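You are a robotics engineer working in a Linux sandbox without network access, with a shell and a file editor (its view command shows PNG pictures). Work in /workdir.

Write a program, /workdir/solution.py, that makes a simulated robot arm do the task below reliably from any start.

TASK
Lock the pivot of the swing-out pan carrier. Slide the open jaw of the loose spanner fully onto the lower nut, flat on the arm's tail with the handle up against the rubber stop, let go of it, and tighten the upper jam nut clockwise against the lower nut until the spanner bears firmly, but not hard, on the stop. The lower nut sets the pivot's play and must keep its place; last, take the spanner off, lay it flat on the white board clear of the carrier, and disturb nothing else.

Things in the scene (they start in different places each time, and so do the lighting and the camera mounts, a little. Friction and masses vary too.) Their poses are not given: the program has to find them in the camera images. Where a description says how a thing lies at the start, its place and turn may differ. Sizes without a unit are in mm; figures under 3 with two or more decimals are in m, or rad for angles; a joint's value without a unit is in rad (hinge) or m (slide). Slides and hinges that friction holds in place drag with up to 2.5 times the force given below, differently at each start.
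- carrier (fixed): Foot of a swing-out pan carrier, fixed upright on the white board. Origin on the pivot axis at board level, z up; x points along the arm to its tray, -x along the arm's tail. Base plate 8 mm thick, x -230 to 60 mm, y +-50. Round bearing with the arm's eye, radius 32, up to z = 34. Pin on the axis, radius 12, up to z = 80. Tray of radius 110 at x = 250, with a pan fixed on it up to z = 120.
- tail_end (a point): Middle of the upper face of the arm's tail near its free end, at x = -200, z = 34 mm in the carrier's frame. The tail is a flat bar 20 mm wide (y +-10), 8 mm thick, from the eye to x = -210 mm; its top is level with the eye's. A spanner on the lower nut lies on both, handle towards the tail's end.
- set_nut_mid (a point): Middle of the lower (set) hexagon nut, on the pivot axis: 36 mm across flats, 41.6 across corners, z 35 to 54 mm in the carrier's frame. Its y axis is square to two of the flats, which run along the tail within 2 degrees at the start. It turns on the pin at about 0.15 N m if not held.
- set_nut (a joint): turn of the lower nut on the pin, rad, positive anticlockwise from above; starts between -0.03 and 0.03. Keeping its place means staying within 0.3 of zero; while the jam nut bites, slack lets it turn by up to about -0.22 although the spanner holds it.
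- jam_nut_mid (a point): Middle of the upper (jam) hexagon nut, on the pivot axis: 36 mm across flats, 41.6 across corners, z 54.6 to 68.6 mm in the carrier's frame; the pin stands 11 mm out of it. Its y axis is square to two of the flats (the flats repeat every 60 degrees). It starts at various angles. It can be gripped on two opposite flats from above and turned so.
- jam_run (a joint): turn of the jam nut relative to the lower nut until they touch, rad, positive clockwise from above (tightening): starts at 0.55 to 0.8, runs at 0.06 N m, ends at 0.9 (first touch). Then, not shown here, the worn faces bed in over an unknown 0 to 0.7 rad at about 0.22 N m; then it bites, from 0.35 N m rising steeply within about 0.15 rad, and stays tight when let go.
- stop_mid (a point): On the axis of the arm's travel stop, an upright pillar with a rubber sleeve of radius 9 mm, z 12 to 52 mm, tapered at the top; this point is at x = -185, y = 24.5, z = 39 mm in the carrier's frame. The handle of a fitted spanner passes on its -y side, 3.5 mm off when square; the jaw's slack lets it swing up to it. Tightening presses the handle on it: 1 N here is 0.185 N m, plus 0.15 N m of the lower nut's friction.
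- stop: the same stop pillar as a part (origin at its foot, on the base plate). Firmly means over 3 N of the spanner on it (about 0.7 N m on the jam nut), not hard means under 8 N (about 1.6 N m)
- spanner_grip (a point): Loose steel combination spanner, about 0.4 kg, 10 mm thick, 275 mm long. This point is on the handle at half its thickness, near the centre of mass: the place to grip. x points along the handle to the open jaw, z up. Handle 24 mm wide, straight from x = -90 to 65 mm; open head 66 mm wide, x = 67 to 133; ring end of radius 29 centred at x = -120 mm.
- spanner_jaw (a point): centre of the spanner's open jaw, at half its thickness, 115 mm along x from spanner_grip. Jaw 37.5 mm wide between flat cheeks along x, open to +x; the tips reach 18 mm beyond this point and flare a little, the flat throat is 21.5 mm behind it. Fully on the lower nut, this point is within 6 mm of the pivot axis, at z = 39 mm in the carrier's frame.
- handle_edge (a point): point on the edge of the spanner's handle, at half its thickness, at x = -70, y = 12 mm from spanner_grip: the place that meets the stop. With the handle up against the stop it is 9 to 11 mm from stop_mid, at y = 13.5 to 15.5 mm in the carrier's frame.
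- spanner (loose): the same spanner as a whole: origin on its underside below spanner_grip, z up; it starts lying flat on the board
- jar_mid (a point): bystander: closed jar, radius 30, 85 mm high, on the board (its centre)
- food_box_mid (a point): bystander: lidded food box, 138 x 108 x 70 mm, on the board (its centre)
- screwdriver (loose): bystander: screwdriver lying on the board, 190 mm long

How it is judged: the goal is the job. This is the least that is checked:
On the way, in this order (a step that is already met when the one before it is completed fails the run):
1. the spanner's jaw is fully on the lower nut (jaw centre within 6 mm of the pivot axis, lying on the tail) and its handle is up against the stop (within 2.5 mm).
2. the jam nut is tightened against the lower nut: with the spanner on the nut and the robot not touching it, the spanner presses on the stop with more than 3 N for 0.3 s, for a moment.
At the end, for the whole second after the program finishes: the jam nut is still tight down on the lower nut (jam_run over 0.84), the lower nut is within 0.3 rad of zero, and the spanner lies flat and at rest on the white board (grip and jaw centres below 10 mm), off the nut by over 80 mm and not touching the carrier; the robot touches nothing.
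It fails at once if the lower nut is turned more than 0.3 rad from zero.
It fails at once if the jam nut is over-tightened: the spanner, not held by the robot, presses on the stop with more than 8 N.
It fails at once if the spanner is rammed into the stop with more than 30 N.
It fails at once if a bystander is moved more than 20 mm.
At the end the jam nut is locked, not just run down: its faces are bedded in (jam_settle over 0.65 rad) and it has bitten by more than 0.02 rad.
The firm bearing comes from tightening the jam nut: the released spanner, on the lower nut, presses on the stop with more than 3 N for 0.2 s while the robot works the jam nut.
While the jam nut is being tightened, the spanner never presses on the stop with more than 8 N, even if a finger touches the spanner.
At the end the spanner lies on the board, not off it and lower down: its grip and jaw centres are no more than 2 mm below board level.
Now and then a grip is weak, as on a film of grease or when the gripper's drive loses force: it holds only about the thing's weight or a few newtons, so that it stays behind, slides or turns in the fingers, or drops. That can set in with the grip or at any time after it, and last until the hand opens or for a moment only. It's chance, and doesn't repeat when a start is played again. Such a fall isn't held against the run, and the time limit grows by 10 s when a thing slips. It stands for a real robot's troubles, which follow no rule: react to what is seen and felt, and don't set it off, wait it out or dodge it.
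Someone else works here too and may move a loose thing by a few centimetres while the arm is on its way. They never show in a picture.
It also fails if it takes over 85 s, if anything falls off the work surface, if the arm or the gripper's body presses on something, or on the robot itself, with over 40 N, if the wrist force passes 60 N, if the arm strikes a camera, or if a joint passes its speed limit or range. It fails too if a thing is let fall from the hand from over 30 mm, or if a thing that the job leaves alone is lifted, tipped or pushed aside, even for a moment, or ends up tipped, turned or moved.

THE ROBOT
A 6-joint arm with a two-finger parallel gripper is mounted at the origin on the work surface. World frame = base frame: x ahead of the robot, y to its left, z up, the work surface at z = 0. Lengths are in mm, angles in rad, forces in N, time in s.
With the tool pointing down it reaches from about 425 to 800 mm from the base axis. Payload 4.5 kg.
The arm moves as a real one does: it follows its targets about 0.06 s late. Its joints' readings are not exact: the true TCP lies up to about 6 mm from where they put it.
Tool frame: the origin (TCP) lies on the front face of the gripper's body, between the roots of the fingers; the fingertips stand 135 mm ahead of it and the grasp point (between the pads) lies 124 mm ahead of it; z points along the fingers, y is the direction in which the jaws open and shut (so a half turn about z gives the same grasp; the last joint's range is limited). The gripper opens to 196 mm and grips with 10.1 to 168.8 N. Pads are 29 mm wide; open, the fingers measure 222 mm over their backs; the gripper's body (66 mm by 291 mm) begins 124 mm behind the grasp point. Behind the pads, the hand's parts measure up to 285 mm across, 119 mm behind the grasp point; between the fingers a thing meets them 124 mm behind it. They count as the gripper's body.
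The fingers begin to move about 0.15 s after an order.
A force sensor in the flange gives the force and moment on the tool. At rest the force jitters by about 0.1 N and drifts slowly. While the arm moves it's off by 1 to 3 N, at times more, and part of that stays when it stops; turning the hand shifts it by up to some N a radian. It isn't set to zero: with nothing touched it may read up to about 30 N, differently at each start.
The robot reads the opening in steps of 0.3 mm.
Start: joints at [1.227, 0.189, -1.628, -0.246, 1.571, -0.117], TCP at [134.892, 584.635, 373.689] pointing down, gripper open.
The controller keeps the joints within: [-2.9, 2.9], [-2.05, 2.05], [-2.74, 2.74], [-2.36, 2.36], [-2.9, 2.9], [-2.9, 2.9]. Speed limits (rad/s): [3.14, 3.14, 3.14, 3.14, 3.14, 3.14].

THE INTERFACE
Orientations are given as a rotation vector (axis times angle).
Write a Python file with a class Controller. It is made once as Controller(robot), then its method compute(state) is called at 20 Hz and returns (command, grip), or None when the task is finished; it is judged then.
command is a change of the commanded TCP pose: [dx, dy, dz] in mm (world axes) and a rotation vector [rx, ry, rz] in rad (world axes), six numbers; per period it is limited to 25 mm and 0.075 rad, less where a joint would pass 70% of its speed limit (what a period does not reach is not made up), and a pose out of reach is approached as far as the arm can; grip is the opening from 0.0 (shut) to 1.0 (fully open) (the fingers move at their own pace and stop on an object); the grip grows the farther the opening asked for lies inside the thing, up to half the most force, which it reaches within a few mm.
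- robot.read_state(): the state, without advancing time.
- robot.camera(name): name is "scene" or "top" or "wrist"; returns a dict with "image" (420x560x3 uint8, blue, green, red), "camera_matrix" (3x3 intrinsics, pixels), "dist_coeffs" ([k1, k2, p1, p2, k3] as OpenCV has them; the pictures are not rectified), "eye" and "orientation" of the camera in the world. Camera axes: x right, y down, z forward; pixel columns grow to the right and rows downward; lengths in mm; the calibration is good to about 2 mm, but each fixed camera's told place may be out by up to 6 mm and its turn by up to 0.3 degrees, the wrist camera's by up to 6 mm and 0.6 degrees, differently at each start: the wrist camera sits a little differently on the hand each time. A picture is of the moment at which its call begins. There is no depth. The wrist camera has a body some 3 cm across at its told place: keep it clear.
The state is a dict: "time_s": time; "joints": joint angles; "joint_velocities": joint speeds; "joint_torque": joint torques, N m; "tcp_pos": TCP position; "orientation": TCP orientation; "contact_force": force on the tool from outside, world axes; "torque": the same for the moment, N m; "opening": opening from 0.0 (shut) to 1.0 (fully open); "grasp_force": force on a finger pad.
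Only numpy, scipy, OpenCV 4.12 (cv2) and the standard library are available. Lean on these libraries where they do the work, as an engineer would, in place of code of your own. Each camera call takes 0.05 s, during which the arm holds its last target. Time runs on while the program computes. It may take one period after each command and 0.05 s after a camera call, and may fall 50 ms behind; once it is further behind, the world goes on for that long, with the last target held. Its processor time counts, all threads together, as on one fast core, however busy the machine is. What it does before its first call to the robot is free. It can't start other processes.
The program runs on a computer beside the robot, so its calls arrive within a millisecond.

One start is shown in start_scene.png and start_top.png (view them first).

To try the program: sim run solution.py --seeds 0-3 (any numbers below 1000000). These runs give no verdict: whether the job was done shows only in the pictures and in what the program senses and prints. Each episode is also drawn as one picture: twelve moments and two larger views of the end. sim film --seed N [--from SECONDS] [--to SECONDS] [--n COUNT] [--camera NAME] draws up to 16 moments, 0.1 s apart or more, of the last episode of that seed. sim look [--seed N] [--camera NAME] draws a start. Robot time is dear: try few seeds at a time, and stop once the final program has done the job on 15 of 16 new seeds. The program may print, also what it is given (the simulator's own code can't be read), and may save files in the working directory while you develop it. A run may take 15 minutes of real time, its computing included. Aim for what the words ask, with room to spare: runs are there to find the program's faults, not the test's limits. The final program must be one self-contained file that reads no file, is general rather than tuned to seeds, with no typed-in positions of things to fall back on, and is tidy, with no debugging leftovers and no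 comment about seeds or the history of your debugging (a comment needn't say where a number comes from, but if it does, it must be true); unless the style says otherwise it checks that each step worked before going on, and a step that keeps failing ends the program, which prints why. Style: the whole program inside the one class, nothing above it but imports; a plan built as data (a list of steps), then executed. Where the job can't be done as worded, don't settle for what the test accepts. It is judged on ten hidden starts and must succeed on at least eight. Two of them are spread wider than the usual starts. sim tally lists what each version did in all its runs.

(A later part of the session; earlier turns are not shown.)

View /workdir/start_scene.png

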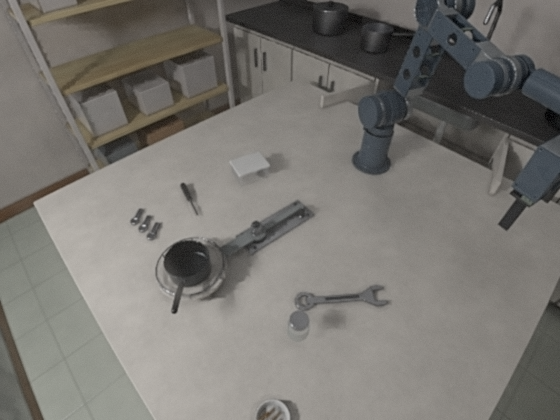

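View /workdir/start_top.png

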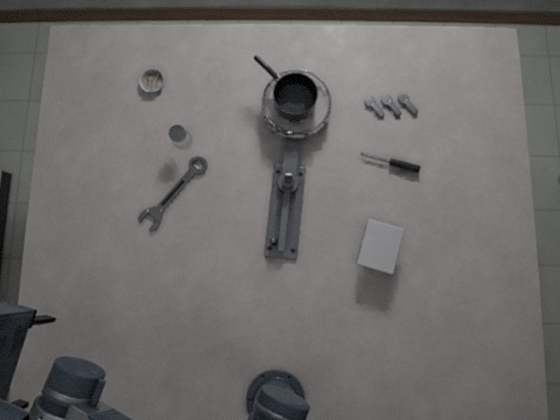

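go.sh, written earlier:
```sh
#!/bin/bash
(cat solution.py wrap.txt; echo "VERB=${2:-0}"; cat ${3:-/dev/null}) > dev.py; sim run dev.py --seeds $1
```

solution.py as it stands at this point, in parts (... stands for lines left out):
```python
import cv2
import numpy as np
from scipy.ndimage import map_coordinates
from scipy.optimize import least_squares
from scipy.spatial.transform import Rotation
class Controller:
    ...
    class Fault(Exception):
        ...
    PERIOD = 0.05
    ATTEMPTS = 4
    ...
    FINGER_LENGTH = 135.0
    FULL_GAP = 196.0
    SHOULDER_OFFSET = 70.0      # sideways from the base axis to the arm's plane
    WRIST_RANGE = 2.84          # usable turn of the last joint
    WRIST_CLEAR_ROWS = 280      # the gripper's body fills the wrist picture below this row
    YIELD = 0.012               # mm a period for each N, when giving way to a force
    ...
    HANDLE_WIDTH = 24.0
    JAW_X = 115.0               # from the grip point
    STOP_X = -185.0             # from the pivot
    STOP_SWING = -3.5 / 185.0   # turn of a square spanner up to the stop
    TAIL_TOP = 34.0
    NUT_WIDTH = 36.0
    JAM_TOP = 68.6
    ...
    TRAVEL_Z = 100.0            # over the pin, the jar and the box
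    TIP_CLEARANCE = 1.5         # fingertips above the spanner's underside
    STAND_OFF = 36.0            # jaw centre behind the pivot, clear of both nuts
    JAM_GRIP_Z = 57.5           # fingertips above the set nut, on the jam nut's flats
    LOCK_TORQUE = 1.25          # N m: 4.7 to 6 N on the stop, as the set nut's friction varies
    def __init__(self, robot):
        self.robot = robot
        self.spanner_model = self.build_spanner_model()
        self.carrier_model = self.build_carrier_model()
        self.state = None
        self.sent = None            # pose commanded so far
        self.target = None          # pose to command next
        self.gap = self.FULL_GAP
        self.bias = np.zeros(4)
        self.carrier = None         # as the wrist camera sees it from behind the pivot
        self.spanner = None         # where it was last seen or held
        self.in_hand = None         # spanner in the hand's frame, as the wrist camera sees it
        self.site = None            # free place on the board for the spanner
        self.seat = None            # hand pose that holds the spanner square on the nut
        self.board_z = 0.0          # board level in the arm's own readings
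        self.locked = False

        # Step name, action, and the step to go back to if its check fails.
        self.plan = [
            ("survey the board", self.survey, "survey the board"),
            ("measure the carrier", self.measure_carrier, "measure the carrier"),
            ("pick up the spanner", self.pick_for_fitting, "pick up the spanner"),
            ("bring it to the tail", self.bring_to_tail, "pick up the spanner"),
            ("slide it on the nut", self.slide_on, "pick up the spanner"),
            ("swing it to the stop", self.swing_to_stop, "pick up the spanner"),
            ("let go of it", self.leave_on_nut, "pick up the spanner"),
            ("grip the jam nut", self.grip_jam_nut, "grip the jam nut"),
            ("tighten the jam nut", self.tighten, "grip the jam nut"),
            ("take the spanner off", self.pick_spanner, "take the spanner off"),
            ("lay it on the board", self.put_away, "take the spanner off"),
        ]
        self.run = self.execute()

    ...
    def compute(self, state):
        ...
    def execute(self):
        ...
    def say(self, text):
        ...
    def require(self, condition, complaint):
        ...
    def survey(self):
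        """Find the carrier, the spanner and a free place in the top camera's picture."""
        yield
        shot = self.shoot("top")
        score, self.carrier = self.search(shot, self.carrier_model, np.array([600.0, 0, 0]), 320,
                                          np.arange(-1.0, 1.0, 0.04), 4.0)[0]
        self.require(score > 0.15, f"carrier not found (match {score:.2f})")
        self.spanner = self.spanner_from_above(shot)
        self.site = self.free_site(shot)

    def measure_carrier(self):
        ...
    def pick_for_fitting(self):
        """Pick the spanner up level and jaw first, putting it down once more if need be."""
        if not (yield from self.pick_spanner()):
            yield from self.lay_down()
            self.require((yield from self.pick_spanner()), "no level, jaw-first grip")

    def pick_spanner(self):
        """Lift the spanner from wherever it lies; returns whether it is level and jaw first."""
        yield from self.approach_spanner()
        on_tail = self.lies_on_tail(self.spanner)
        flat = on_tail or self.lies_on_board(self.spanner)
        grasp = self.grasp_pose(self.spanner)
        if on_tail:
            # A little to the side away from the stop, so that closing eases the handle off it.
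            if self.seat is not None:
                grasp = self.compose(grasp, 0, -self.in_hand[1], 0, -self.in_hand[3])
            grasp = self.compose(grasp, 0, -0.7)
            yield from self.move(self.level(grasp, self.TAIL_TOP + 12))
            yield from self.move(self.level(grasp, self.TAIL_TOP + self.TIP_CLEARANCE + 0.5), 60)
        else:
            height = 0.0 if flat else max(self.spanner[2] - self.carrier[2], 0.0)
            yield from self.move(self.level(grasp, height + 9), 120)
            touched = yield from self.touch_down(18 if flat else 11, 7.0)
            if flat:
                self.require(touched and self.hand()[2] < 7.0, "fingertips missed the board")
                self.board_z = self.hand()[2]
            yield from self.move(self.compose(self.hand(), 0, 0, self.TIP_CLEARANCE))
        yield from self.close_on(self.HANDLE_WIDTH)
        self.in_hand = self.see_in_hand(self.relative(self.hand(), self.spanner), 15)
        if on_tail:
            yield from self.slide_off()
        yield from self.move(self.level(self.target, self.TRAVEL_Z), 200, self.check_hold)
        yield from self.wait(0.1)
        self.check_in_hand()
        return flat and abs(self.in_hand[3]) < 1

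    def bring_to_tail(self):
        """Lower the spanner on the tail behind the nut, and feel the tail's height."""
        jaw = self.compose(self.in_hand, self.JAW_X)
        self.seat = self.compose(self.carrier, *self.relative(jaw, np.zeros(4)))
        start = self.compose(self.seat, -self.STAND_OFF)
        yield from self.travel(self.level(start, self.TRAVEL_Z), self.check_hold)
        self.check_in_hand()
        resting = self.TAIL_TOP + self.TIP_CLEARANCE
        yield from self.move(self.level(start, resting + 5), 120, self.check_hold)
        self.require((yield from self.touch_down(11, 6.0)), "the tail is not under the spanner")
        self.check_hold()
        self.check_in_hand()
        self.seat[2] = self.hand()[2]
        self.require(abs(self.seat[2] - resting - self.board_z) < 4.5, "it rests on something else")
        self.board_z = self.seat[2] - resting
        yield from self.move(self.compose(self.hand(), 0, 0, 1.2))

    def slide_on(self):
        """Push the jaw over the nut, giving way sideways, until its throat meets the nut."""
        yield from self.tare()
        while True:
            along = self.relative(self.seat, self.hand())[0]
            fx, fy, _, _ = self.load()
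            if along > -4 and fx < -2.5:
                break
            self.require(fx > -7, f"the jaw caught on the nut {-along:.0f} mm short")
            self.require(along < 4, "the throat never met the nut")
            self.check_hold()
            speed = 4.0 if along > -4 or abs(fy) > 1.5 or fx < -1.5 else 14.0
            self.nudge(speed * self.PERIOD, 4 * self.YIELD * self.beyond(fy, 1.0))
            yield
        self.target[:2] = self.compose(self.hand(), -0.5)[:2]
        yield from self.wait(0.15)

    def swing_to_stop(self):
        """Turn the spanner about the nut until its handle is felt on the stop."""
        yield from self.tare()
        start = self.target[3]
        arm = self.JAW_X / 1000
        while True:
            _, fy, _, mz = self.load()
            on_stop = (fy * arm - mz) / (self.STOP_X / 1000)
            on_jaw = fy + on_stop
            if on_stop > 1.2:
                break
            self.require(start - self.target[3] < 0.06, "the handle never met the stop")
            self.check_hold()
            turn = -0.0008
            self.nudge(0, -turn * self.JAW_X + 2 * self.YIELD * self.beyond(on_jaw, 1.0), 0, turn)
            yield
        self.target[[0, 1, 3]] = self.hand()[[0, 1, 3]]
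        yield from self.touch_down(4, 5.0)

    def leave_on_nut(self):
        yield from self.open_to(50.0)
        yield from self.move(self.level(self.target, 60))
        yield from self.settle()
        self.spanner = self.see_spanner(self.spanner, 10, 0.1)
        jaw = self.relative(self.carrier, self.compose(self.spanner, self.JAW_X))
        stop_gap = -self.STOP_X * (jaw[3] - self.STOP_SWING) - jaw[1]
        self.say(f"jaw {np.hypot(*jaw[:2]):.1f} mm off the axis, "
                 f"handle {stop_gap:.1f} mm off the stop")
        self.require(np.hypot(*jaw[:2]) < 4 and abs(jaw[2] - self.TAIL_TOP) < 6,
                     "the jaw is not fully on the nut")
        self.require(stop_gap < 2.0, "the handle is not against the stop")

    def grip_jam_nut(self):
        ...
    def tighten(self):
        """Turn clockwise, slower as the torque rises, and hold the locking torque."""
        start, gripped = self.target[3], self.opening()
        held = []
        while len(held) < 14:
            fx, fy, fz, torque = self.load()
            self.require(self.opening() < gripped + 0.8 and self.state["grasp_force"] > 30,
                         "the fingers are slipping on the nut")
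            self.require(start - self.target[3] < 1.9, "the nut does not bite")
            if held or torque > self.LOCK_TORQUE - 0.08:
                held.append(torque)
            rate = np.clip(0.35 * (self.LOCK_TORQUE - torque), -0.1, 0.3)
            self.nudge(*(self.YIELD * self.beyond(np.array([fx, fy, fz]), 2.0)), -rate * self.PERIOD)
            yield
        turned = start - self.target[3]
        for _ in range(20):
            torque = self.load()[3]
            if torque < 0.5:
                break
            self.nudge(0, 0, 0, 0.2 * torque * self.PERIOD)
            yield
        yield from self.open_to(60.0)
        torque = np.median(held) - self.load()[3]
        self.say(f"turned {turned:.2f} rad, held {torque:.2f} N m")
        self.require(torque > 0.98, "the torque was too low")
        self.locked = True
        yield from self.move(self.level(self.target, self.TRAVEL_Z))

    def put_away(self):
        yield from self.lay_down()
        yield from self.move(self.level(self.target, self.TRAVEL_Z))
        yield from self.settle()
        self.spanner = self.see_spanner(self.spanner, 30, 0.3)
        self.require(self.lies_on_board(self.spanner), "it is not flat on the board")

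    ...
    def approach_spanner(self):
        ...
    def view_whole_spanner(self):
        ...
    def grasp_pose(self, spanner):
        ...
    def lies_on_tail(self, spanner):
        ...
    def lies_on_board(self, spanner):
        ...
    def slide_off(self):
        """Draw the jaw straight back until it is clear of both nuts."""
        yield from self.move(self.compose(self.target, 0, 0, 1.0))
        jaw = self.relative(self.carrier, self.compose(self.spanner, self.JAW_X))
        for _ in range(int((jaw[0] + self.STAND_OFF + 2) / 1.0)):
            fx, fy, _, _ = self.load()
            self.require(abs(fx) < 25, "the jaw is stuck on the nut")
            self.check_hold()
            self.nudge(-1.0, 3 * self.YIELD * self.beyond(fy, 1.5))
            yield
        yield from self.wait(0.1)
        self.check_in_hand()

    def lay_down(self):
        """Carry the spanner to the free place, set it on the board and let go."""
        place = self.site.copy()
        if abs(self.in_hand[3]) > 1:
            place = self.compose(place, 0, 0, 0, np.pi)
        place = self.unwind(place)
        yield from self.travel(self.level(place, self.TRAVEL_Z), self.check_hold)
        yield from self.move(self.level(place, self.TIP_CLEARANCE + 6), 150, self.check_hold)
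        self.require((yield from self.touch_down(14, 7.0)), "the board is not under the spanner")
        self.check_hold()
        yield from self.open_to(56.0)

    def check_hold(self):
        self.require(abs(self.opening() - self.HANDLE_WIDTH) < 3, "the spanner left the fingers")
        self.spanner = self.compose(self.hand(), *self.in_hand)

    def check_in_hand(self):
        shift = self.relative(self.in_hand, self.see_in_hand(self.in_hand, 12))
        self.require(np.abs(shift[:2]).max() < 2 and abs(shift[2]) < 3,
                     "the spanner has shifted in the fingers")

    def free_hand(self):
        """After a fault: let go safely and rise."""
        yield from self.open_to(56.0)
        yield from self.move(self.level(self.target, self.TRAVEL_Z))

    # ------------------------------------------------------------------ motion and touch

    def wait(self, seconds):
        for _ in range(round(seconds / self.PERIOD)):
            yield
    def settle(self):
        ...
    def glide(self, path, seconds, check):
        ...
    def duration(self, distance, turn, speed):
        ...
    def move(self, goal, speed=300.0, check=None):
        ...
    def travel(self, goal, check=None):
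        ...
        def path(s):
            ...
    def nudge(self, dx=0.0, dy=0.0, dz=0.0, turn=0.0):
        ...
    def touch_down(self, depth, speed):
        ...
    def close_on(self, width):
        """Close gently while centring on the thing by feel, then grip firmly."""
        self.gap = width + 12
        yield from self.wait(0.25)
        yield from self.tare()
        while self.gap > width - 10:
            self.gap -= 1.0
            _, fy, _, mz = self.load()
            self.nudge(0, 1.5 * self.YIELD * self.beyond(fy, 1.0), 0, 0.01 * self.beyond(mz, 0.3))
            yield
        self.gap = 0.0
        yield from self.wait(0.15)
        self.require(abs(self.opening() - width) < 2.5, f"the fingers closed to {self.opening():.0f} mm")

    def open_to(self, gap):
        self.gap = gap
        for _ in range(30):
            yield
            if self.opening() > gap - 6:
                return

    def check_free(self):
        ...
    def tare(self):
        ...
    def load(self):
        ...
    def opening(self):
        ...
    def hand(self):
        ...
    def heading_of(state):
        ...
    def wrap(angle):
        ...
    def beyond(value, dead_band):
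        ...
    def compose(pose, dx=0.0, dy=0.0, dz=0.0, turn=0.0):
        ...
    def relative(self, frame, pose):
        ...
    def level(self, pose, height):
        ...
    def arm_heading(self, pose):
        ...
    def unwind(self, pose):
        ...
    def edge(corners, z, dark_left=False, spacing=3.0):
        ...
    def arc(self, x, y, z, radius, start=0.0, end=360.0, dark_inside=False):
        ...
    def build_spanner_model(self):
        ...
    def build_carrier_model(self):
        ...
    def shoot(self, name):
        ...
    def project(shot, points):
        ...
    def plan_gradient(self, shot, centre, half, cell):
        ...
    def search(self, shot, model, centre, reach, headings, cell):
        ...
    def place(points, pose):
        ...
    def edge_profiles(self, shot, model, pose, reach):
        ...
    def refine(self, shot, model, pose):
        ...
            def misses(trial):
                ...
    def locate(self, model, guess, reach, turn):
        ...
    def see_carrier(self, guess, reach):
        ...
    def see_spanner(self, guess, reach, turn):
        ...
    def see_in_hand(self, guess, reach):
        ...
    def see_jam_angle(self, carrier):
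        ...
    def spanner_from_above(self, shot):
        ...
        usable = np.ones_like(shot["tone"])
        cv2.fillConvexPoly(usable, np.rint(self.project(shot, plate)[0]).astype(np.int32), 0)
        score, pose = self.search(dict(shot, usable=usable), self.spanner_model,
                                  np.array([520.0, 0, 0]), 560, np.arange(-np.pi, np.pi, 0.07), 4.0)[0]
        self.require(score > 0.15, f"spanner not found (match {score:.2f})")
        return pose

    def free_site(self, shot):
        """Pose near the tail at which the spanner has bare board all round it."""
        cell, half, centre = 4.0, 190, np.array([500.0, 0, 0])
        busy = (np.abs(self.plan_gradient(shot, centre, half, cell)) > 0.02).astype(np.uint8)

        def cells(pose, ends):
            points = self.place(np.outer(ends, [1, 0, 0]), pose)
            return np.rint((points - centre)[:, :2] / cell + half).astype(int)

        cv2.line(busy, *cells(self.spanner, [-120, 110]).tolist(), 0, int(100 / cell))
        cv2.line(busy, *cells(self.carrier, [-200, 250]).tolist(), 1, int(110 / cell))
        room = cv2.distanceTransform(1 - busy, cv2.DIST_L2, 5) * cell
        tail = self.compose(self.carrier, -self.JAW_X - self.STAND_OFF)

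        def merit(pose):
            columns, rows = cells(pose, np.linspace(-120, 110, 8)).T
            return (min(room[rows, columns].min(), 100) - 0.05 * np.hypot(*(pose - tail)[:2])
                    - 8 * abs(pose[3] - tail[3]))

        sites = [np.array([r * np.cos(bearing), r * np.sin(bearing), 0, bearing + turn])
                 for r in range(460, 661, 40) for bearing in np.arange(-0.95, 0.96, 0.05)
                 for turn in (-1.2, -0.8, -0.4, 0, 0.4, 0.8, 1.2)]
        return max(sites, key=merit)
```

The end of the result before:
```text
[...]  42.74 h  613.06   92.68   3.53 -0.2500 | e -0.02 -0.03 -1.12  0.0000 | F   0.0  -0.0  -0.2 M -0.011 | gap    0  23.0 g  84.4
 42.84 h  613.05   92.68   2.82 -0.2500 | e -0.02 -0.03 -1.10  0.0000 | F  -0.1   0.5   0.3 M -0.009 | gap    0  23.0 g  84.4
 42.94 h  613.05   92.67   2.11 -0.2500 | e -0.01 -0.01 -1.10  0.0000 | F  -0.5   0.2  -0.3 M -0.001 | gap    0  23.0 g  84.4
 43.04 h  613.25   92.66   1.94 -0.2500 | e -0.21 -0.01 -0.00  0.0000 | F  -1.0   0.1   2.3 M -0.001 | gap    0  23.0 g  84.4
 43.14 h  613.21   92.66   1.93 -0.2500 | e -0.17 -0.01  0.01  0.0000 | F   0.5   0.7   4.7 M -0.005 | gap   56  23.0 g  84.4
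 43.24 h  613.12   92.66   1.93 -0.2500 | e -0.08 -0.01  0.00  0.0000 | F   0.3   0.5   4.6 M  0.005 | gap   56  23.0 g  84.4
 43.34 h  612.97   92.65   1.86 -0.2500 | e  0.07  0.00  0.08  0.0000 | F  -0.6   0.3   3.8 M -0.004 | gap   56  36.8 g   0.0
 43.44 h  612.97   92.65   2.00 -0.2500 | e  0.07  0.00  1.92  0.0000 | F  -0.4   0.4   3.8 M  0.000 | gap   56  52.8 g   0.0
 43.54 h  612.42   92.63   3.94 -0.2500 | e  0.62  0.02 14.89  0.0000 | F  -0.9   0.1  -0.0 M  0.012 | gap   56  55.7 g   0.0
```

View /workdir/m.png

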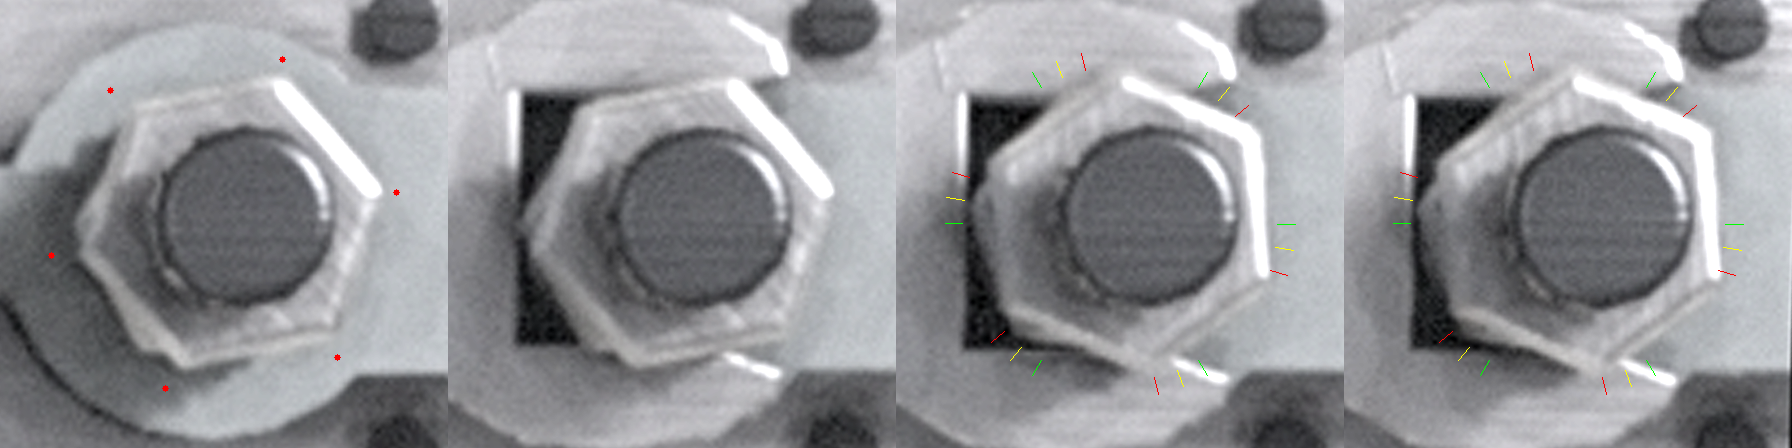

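```bash
cd /workdir; python3 - <<'E'
s=open('solution.py').read()
def rep(a,b):
    global s
    assert s.count(a)==1,a
    s=s.replace(a,b)
rep('''        self.locked = False
''','''        self.released = None        # hand pose at which the spanner was left on the nut
        self.origin = None          # hand pose at which it was last lifted off the board
        self.holding = False
''')
rep('''        self.in_hand = None  ''','''        self.carrier_view = None    # hand pose for that view
        self.jam_angle = None       # heading of a corner of the jam nut
        self.in_hand = None  ''')
rep('''        self.sent = None  ''','''        self.home = None            # start pose, out of the top camera's way
        self.sent = None  ''')
rep("        self.locked = True\n","")
rep('''            # A little to the side away from the stop, so that closing eases the handle off it.
            if self.seat is not None:
                grasp = self.compose(grasp, 0, -self.in_hand[1], 0, -self.in_hand[3])
            grasp = self.compose(grasp, 0, -0.7)
            yield from self.move(self.level(grasp, self.TAIL_TOP + 12))
            yield from self.move(self.level(grasp, self.TAIL_TOP + self.TIP_CLEARANCE + 0.5), 60)
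        else:
            height = 0.0 if flat else max(self.spanner[2] - self.carrier[2], 0.0)
            yield from self.move(self.level(grasp, height + 9), 120)
''','''            grasp = self.compose(grasp, 0, -self.in_hand[1], 0, -self.in_hand[3])
            if self.released is not None and abs(self.wrap(grasp[3] - self.released[3])) < 0.02:
                grasp[3] = self.released[3]
            # A little to the side away from the stop, so that closing eases the handle off it.
            grasp = self.compose(grasp, 0, -0.5)
            yield from self.move(self.level(grasp, self.TAIL_TOP + 16))
            yield from self.tare()
            yield from self.move(self.level(grasp, self.TAIL_TOP + self.TIP_CLEARANCE), 40,
                                 self.check_free)
        else:
            height = 0.0 if flat else max(self.spanner[2] - self.carrier[2], 0.0)
            yield from self.move(self.level(grasp, height + 20))
            yield from self.tare()
            yield from self.move(self.level(grasp, height + 8), 40, self.check_free)
''')
rep('''        yield from self.close_on(self.HANDLE_WIDTH)
''','''        yield from self.close_on(self.HANDLE_WIDTH)
        self.holding = True
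        self.origin = self.target.copy() if flat and not on_tail else None
''')
rep('''        self.board_z = self.seat[2] - resting
''','''        self.board_z += np.clip(self.seat[2] - resting - self.board_z, -3.0, 1.5)
''')
rep('''            fx, fy, _, _ = self.load()
            if along > -4 and fx < -2.5:''','''            fx, _, _, mz = self.load()
            on_jaw = 1000 * mz / self.JAW_X
            if along > -4 and fx < -3:''')
rep('''abs(fy) > 1.5 or fx < -1.5 else 14.0
            self.nudge(speed * self.PERIOD, 4 * self.YIELD * self.beyond(fy, 1.0))''','''abs(on_jaw) > 1.0 or fx < -2 else 16.0
            self.nudge(speed * self.PERIOD, 5 * self.YIELD * self.beyond(on_jaw, 0.3))''')
rep('''        self.target[:2] = self.compose(self.hand(), -0.5)[:2]
''','''        self.nudge(self.relative(self.target, self.hand())[0] - 0.5)
''')
rep('''            if on_stop > 1.2:
                break
''','''            if on_stop > 1.4:
                break
''')
rep('''        yield from self.open_to(50.0)
''','''        self.released = self.hand()
        yield from self.open_to(50.0)
''')
rep('''            yield from self.lay_down()
            self.require((''','''            yield from self.lay_down()
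            self.require((''')
rep('''    def lay_down(self):
        """Carry the spanner to the free place, set it on the board and let go."""
        place = self.site.copy()
        if abs(self.in_hand[3]) > 1:
            place = self.compose(place, 0, 0, 0, np.pi)
        place = self.unwind(place)
        yield from self.travel(self.level(place, self.TRAVEL_Z), self.check_hold)
        yield from self.move(self.level(place, self.TIP_CLEARANCE + 6), 150, self.check_hold)
        self.require((yield from self.touch_down(14, 7.0)), "the board is not under the spanner")
        self.check_hold()
        yield from self.open_to(56.0)
''','''    def lay_down(self):
        """Carry the spanner to the free place, set it on the board and let go."""
        place = self.site
        if abs(self.in_hand[3]) > 1:
            # Held ring first: choose the place's heading that the last joint can manage.
            place = self.cross_site
        yield from self.travel(self.level(self.compose(place, 0, 0, 0, -self.in_hand[3]),
                                          self.TRAVEL_Z), self.check_hold)
        yield from self.set_down()

    def set_down(self):
        """Lower the held spanner to the board, even if one end hangs low, and let go."""
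        yield from self.tare()
        speed = 0.0
        while self.target[2] > self.board_z - 6:
            self.check_hold()
            height, push = self.target[2] - self.board_z, self.load()[2]
            if push > (2.5 if height < 5 else 12 if height < 20 else 25):
                break
            speed = min(speed + 25, 130, max(4 * (height - 5), 7) if push < 5 else 15)
            self.nudge(dz=-speed * self.PERIOD)
            yield
        self.target[2] = self.hand()[2]
        yield from self.wait(0.1)
        yield from self.open_to(56.0)
''')
rep('''        self.site = self.free_site(shot)
''','''        self.site = self.free_site(shot, (-0.8, -0.4, 0, 0.4, 0.8))
        self.cross_site = self.free_site(shot, (-1.6, -1.2, -0.8, 0.8, 1.2, 1.6))
''')
rep('''        self.seat = None  ''','''        self.cross_site = None      # another, crosswise, where either end may point ahead
        self.seat = None  ''')
rep('''            # Held ring first: choose the place's heading that the last joint can manage.
''','')
rep('''        place = self.site
        if abs(self.in_hand[3]) > 1:
            place = self.cross_site
''','''        place = self.site if abs(self.in_hand[3]) < 1 else self.cross_site
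''')
rep("def free_site(self, shot):","def free_site(self, shot, turns):")
rep("for turn in (-1.2, -0.8, -0.4, 0, 0.4, 0.8, 1.2)]","for turn in turns]")
rep("abs(shift[2]) < 3,","abs(shift[2]) < 6,")
rep('''        """After a fault: let go safely and rise."""
        yield from self.open_to(56.0)
''','''        """After a fault: put down whatever is still held, let go and rise."""
        try:
            if self.holding and abs(self.opening() - self.HANDLE_WIDTH) < 3:
                if self.lies_on_tail(self.spanner):
                    yield from self.touch_down(8, 7.0)
                elif self.origin is not None and np.hypot(*(self.target - self.origin)[:2]) < 5:
                    yield from self.set_down()
                else:
                    yield from self.lay_down()
        except self.Fault as fault:
            self.say(fault)
        yield from self.open_to(56.0)
''')
rep('''    def open_to(self, gap):
        self.gap = gap
''','''    def open_to(self, gap):
        self.gap, self.holding = gap, False
''')
rep('''f"the fingers closed to {self.opening():.0f} mm")
''','''f"the fingers closed to {self.opening():.0f} mm")
        self.require(self.state["grasp_force"] > 50, "the grip is weak")
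''')
open('solution.py','w').write(s)
E
./go.sh 1-6 1
```

```text
seed 1: ran (46.61 s, 1.61 s of it while the program computed)
  peaks (forces smoothed over 0.04 s; joint_speed as a share of its limit): {'wrist_N': 15.93, 'joint_speed': 0.61}
  printed:
      0.1 s  survey the board: done
           ca [617.13  52.29  -3.11   0.29] 0.77 rel [ 100.017   -3.868 -103.777    0.012]
           ca [617.19  52.28  -2.82   0.29] 0.75 rel [105.276  -0.276 -62.693   0.001]
           hex 0.2
      4.7 s  measure the carrier: done
    d/run_1799219822487.pk
           sp [ 408.59 -291.95    0.65    1.73] 0.73 rel [  17.586   -3.271 -159.246    0.045]
           sp [ 409.4  -292.6     4.02    1.73] 0.7 rel [ -0.442  -0.743 -31.858   0.002]
           sp [ 406.41 -292.68    3.91    1.74] 0.82 rel [0.332 3.074 2.647 0.003]
           sp [ 406.04 -291.95  100.39    1.74] 0.96 rel [0.934 3.175 0.68  0.005]
     13.4 s  pick up the spanner: done
           sp [473.     9.51  97.59   0.29] 0.81 rel [ 0.853  3.669 -1.967 -0.003]
           sp [473.06   9.35  33.88   0.29] 0.81 rel [ 0.811  3.523 -1.458 -0.002]
     17.5 s  bring it to the tail: done
     20.7 s  slide it on the nut: done
     23.4 s  swing it to the stop: done
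           sp [505.95  22.16  34.     0.27] 0.81 rel [  0.471   3.211 -26.672   0.002]
     24.1 s  jaw 0.3 mm off the axis, handle -1.7 mm off the stop
     24.1 s  let go of it: done
           ca [616.49  45.81  -0.06   0.29] 0.6 rel [ 98.508  -0.865 -95.511  -1.05 ]
           hex 2.2
     29.5 s  grip the jam nut: done
     33.4 s  turned 0.57 rad, held 1.25 N m
     33.8 s  tighten the jam nut: done
           sp [506.13  22.04  34.69   0.26] 0.81 rel [  0.091  -0.039 -25.659  -0.003]
           sp [506.01  22.05  33.1    0.26] 0.84 rel [-0.098  3.611 -2.519 -0.001]
           sp [470.44  11.96  34.72   0.26] 0.86 rel [-0.007  3.628 -1.96  -0.003]
           sp [470.98  11.98  98.31   0.26] 0.8 rel [ 0.444  3.525 -2.307 -0.003]
     40.7 s  take the spanner off: done
           sp [ 473.27 -254.87   -6.51    0.31] 0.78 rel [   0.499    4.072 -107.378    0.007]
     45.3 s  lay it on the board: done
seed 2: ran (48.08 s, 1.18 s of it while the program computed)
  peaks (forces smoothed over 0.04 s; joint_speed as a share of its limit): {'wrist_N': 13.36, 'joint_speed': 0.5}; upsets: ['spanner was moved 19 mm at 2.4 s']
  printed:
      0.1 s  survey the board: done
           ca [626.88 -42.7   -2.58  -0.23] 0.86 rel [  86.926   -1.877 -103.211    0.008]
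           ca [626.94 -42.45  -2.15  -0.23] 0.87 rel [105.354   0.142 -62.02    0.   ]
           hex 3.3
      4.2 s  measure the carrier: done
    d/run_1799219821613.pk
           sp [601.57 344.71 -10.69   1.91] 0.8 rel [  16.292   -5.434 -171.144    0.011]
           sp [600.98 344.21  -5.     1.91] 0.74 rel [ -0.238   0.666 -39.803  -0.004]
           sp [602.69 344.45  -4.93   1.9 ] 0.83 rel [-0.351 -1.658 -5.904 -0.007]
           sp [602.93 344.94  95.13   1.91] 0.79 rel [ 0.023 -1.985 -4.819  0.   ]
     13.9 s  pick up the spanner: done
           sp [480.54  -8.5   95.72  -0.22] 0.77 rel [ 0.31  -2.035 -3.861  0.   ]
           sp [480.16  -8.55  33.11  -0.23] 0.84 rel [-0.104 -2.13  -2.155 -0.002]
     18.6 s  bring it to the tail: done
     22.1 s  slide it on the nut: done
     24.9 s  swing it to the stop: done
           sp [516.03 -13.94  35.33  -0.25] 0.86 rel [ -0.253  -2.93  -25.304   0.003]
     25.6 s  jaw 0.5 mm off the axis, handle -0.1 mm off the stop
     25.6 s  let go of it: done
           ca [630.29 -47.82   0.16  -0.23] 0.67 rel [103.     -6.203 -95.255  -1.101]
           hex 4.1
     31.0 s  grip the jam nut: done
     35.1 s  turned 0.62 rad, held 1.18 N m
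     35.4 s  tighten the jam nut: done
           sp [516.18 -13.61  33.6   -0.25] 0.81 rel [ -0.06    0.579 -26.756  -0.002]
           sp [515.94 -13.97  34.07  -0.25] 0.77 rel [-0.04  -2.024 -1.483  0.004]
           sp [479.59  -3.98  33.58  -0.25] 0.76 rel [ 0.239 -2.077 -3.04   0.001]
           sp [479.81  -4.04  97.71  -0.25] 0.77 rel [ 0.4   -2.114 -2.83   0.004]
     42.4 s  take the spanner off: done
           sp [514.45 157.14  -5.46  -0.1 ] 0.86 rel [  -1.245   -2.6   -106.194    0.004]
     46.7 s  lay it on the board: done
seed 3: ran (63.54 s, 1.79 s of it while the program computed)
  peaks (forces smoothed over 0.04 s; joint_speed as a share of its limit): {'wrist_N': 20.33, 'joint_speed': 0.49}; upsets: ['spanner was moved 25 mm at 2.5 s']
  printed:
      0.1 s  survey the board: done
           ca [621.63  77.06   1.37   0.07] 0.83 rel [ 97.954   9.135 -99.303   0.028]
           ca [622.06  76.92   1.66   0.07] 0.78 rel [105.677   0.239 -58.221  -0.   ]
           hex 33.2
      4.4 s  measure the carrier: done
           sp [518.83 298.81   1.33  -2.62] 0.75 rel [  25.298   30.86  -159.692   -3.043]
    d/run_1799219822294.pk
           sp [520.19 298.64  -1.16  -2.62] 0.74 rel [  1.265  -0.386 -35.941   3.14 ]
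           sp [520.48 298.43  -1.82  -2.62] 0.69 rel [ 0.13  -0.426 -2.909  3.141]
           sp [519.71 297.81  98.58   3.66] 0.81 rel [-0.767 -0.544 -1.145 -3.142]
           sp [395.39 303.17   2.97   6.14] 0.86 rel [  27.384   -0.305 -156.278    0.008]
           sp [395.47 302.32   3.07   6.13] 0.92 rel [  0.286  -1.29  -31.985  -0.013]
           sp [395.48 302.     1.65  -0.16] 0.86 rel [ 0.093 -0.382  0.388 -0.003]
           sp [394.12 301.99  99.46  -0.15] 0.79 rel [-1.091 -0.49  -0.296  0.002]
     28.6 s  pick up the spanner: done
           sp [471.47  65.74 102.69   0.07] 0.86 rel [ 0.013 -0.925  3.143  0.004]
           sp [471.96  66.88  33.5    0.07] 0.77 rel [ 0.534 -0.356 -1.816  0.003]
     31.9 s  bring it to the tail: done
     35.4 s  slide it on the nut: done
     38.0 s  swing it to the stop: done
           sp [507.35  71.69  35.8    0.05] 0.73 rel [ -0.22   -1.165 -24.909   0.004]
     38.8 s  jaw 0.4 mm off the axis, handle -0.1 mm off the stop
     38.8 s  let go of it: done
           ca [622.84  74.57   2.91   0.07] 0.69 rel [102.507  -0.582 -92.45   -1.625]
           hex 34.1
     44.7 s  grip the jam nut: done
     50.5 s  turned 1.11 rad, held 1.19 N m
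     50.8 s  tighten the jam nut: done
           sp [507.19  71.76  35.7    0.04] 0.79 rel [ -0.239  -0.142 -24.714  -0.005]
           sp [507.32  71.5   35.81   0.05] 0.76 rel [ 0.138 -0.355  0.222  0.001]
           sp [469.81  70.2   34.12   0.05] 0.73 rel [ 0.655 -0.336 -2.543  0.001]
           sp [469.78  69.65 103.88   0.05] 0.87 rel [ 0.512 -0.846  3.274  0.003]
     57.8 s  take the spanner off: done
           sp [ 484.73 -123.95    7.44    0.15] 0.91 rel [  0.144  -0.311 -93.298   0.005]
     62.2 s  lay it on the board: done
seed 4: ran (46.53 s, 0.98 s of it while the program computed)
  peaks (forces smoothed over 0.04 s; joint_speed as a share of its limit): {'wrist_N': 18.86, 'joint_speed': 0.51}
  printed:
      0.1 s  survey the board: done
           ca [677.85 112.45  -5.21  -0.23] 0.83 rel [ 100.693    4.76  -105.704    0.013]
           ca [678.26 112.41  -5.72  -0.23] 0.8 rel [105.599   0.497 -65.426   0.   ]
           hex 36.1
      3.6 s  measure the carrier: done
    d/run_1799219821314.pk
           sp [ 496.91 -359.18   -8.34    0.02] 0.73 rel [  42.993    4.659 -168.449    0.011]
           sp [ 495.36 -360.31   -7.79    0.02] 0.75 rel [ -1.401  -1.049 -43.322   0.002]
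           sp [ 495.28 -361.03   -6.41    0.03] 0.78 rel [-0.095 -0.734 -7.516  0.005]
           sp [ 495.79 -361.05   92.31    0.02] 0.82 rel [ 0.424 -0.787 -7.555  0.001]
     12.5 s  pick up the spanner: done
           sp [532.77 146.4   92.51  -0.23] 0.82 rel [ 1.536 -0.783 -7.026  0.004]
           sp [533.11 146.4   27.08  -0.23] 0.78 rel [ 1.666 -0.671 -8.125 -0.001]
     16.8 s  bring it to the tail: done
     20.0 s  slide it on the nut: done
     22.3 s  swing it to the stop: done
           sp [567.43 140.72  27.5   -0.25] 0.82 rel [  0.927  -0.766 -33.217  -0.001]
     23.0 s  jaw 0.8 mm off the axis, handle -0.9 mm off the stop
     23.0 s  let go of it: done
           ca [677.3  111.92  -3.64  -0.23] 0.68 rel [104.064  -0.59  -98.052  -0.629]
           hex 35.0
     27.8 s  grip the jam nut: done
     33.7 s  turned 1.13 rad, held 1.11 N m
     34.0 s  tighten the jam nut: done
           sp [567.54 140.75  27.8   -0.25] 0.79 rel [  0.023   0.4   -32.28    0.004]
           sp [567.71 140.56  27.37  -0.25] 0.73 rel [ 0.32  -0.569 -8.12   0.004]
           sp [531.42 150.07  27.34  -0.25] 0.78 rel [ 0.763 -0.619 -9.218  0.005]
           sp [531.46 150.    93.91  -0.24] 0.84 rel [ 0.718 -0.72  -6.686  0.009]
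     40.9 s  take the spanner off: done
           sp [457.57 -22.37  -9.79  -0.44] 0.87 rel [  -1.99    -0.314 -110.35     0.009]
     45.2 s  lay it on the board: done
seed 5: ran (46.35 s, 1.0 s of it while the program computed)
  peaks (forces smoothed over 0.04 s; joint_speed as a share of its limit): {'wrist_N': 17.07, 'joint_speed': 0.52}
  printed:
      0.1 s  survey the board: done
           ca [625.54 110.75  -3.57  -0.11] 0.82 rel [ 101.154    2.896 -104.273    0.005]
           ca [625.8  110.74  -4.3   -0.12] 0.83 rel [105.426   0.403 -64.149  -0.   ]
           hex 32.6
      3.7 s  measure the carrier: done
           sp [379.44 327.06 -13.12  -0.46] 0.77 rel [  31.969    4.23  -173.205    0.018]
    d/run_1799219869178.pk
           sp [379.96 326.39   0.23  -0.46] 0.79 rel [  0.755  -0.489 -35.325   0.001]
           sp [378.76 324.12  -0.09  -0.47] 0.74 rel [-0.127 -2.636 -1.402 -0.003]
           sp [377.85 324.52  96.82  -0.47] 0.82 rel [-1.003 -2.497 -2.965 -0.002]
     11.8 s  pick up the spanner: done
           sp [475.5  127.82  94.77  -0.12] 0.74 rel [-0.642 -2.444 -4.746 -0.006]
           sp [475.6  128.66  30.65  -0.12] 0.77 rel [-0.513 -2.121 -4.703 -0.006]
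     15.0 s  bring it to the tail: done
     18.6 s  slide it on the nut: done
     20.8 s  swing it to the stop: done
           sp [512.36 126.54  32.58  -0.14] 0.7 rel [ -0.665  -2.43  -28.297  -0.006]
     21.5 s  jaw 0.5 mm off the axis, handle -0.7 mm off the stop
     21.5 s  let go of it: done
           ca [624.87 115.82  -3.42  -0.12] 0.7 rel [109.727   1.117 -98.876  -1.616]
           hex 32.6
     27.5 s  grip the jam nut: done
     33.4 s  turned 1.14 rad, held 1.40 N m
     33.8 s  tighten the jam nut: done
           sp [512.2  126.36  33.15  -0.14] 0.76 rel [ -0.245   0.021 -27.166   0.   ]
           sp [512.2  126.46  31.19  -0.14] 0.71 rel [ 0.032 -2.189 -4.453 -0.005]
           sp [474.49 131.32  32.4   -0.14] 0.79 rel [ 0.029 -2.243 -4.298 -0.006]
           sp [474.82 131.28  96.97  -0.14] 0.8 rel [ 0.281 -2.269 -3.694 -0.005]
     40.8 s  take the spanner off: done
           sp [457.16 -48.41  -4.07  -0.1 ] 0.89 rel [  -0.396   -2.564 -104.813   -0.001]
     45.0 s  lay it on the board: done
seed 6: ran (47.05 s, 1.45 s of it while the program computed)
  peaks (forces smoothed over 0.04 s; joint_speed as a share of its limit): {'wrist_N': 18.17, 'joint_speed': 0.49}
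  printed:
      0.1 s  survey the board: done
           ca [702.68  64.3   -0.6   -0.06] 0.72 rel [  98.314    4.198 -101.04     0.025]
           ca [702.91  64.11   1.11  -0.06] 0.82 rel [105.52    0.232 -58.576   0.001]
           hex 24.2
      4.3 s  measure the carrier: done
           sp [381.35 317.47  -2.74   0.93] 0.83 rel [  34.888    2.378 -163.268    0.08 ]
    d/run_1799219871983.pk
           sp [381.97 316.44   2.97   0.92] 0.86 rel [  0.075  -0.794 -31.971  -0.011]
           sp [383.82 314.92   3.15   0.92] 0.87 rel [-0.08  -2.413  1.885 -0.001]
           sp [383.69 314.58 102.89   0.92] 0.83 rel [-0.297 -2.578  3.107  0.005]
     12.7 s  pick up the spanner: done
           sp [552.33  71.79 102.06  -0.05] 0.88 rel [ 0.13  -2.622  2.166  0.008]
           sp [552.61  72.41  37.64  -0.05] 0.8 rel [ 0.289 -2.495  2.435  0.005]
     16.2 s  bring it to the tail: done
     19.6 s  slide it on the nut: done
     22.1 s  swing it to the stop: done
           sp [588.74  72.83  37.52  -0.07] 0.76 rel [  0.19   -2.461 -23.342   0.002]
     22.8 s  jaw 0.5 mm off the axis, handle -0.2 mm off the stop
     22.8 s  let go of it: done
           ca [705.1   62.51   3.08  -0.06] 0.63 rel [103.274  -2.655 -92.269  -1.472]
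           hex 25.3
     28.6 s  grip the jam nut: done
     34.2 s  turned 1.08 rad, held 1.62 N m
     34.6 s  tighten the jam nut: done
           sp [588.56  72.54  38.57  -0.08] 0.76 rel [ -0.104  -0.039 -21.492  -0.002]
           sp [588.52  72.68  35.55  -0.08] 0.77 rel [ 0.014 -2.099  0.087 -0.004]
           sp [550.58  75.25  38.82  -0.07] 0.78 rel [-0.003 -2.52   2.275  0.005]
           sp [550.84  75.23 102.85  -0.07] 0.84 rel [ 0.144 -2.528  2.245  0.008]
     41.4 s  take the spanner off: done
           sp [ 528.41 -108.98    2.7    -0.2 ] 0.82 rel [ -0.555  -1.875 -97.978   0.001]
     45.7 s  lay it on the board: done
seed 1 drawn, picture: /workdir/pics/film_10_1.png
seed 2 drawn, picture: /workdir/pics/film_10_2.png
seed 3 drawn, picture: /workdir/pics/film_10_3.png
seed 4 drawn, picture: /workdir/pics/film_10_4.png
seed 5 drawn, picture: /workdir/pics/film_10_5.png
seed 6 drawn, picture: /workdir/pics/film_10_6.png
6 run
```

```bash
cd /workdir; cat > bias.py <<'E'
import pickle,sys,glob,numpy as np,cv2
fs=sorted(glob.glob('d/run*'))[-int(sys.argv[1]):]; rows=[]
for f in fs:
    L,P,M=pickle.load(open(f,'rb'))
    t=np.array([l['time_s'] for l in L]); m=np.array([l['torque'][2] for l in L]); q=np.array([l['joints'][5] for l in L]); h=np.array([l['hand'][3] for l in L]); g=np.array([l['grasp_force'] for l in L])
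    m=m-m[0]
    A=np.full((280,1000,3),255,'u1'); B=np.full((280,450,3),255,'u1'); D=B.copy()
    for I in (A,B,D):
        for v in np.arange(-.6,1.8,.2): cv2.line(I,(0,int(200-v*120)),(1000,int(200-v*120)),(220,)*3 if abs(v)>.01 else (100,)*3)
    for i in range(len(t)):
        c=(0,0,255) if g[i]>1 else (255-int(t[i]*4),int(t[i]*4),0); y=int(200-m[i]*120)
        cv2.circle(A,(int(t[i]*16),y),1,c,-1); cv2.circle(A,(int(t[i]*16),int(200-q[i]*50)),0,(0,0,0),-1)
        cv2.circle(B,(int(225+q[i]*75),y),1,c,-1); cv2.circle(D,(int(225+h[i]*70),y),1,c,-1)
    cv2.putText(A,f+' '+str([x for _,x in M if 'held' in x]),(5,15),0,.5,(0,0,0)); rows.append(np.hstack([A,B,D]))
cv2.imwrite('m.png',np.vstack(rows))
E
python3 bias.py 6
```

View /workdir/m.png

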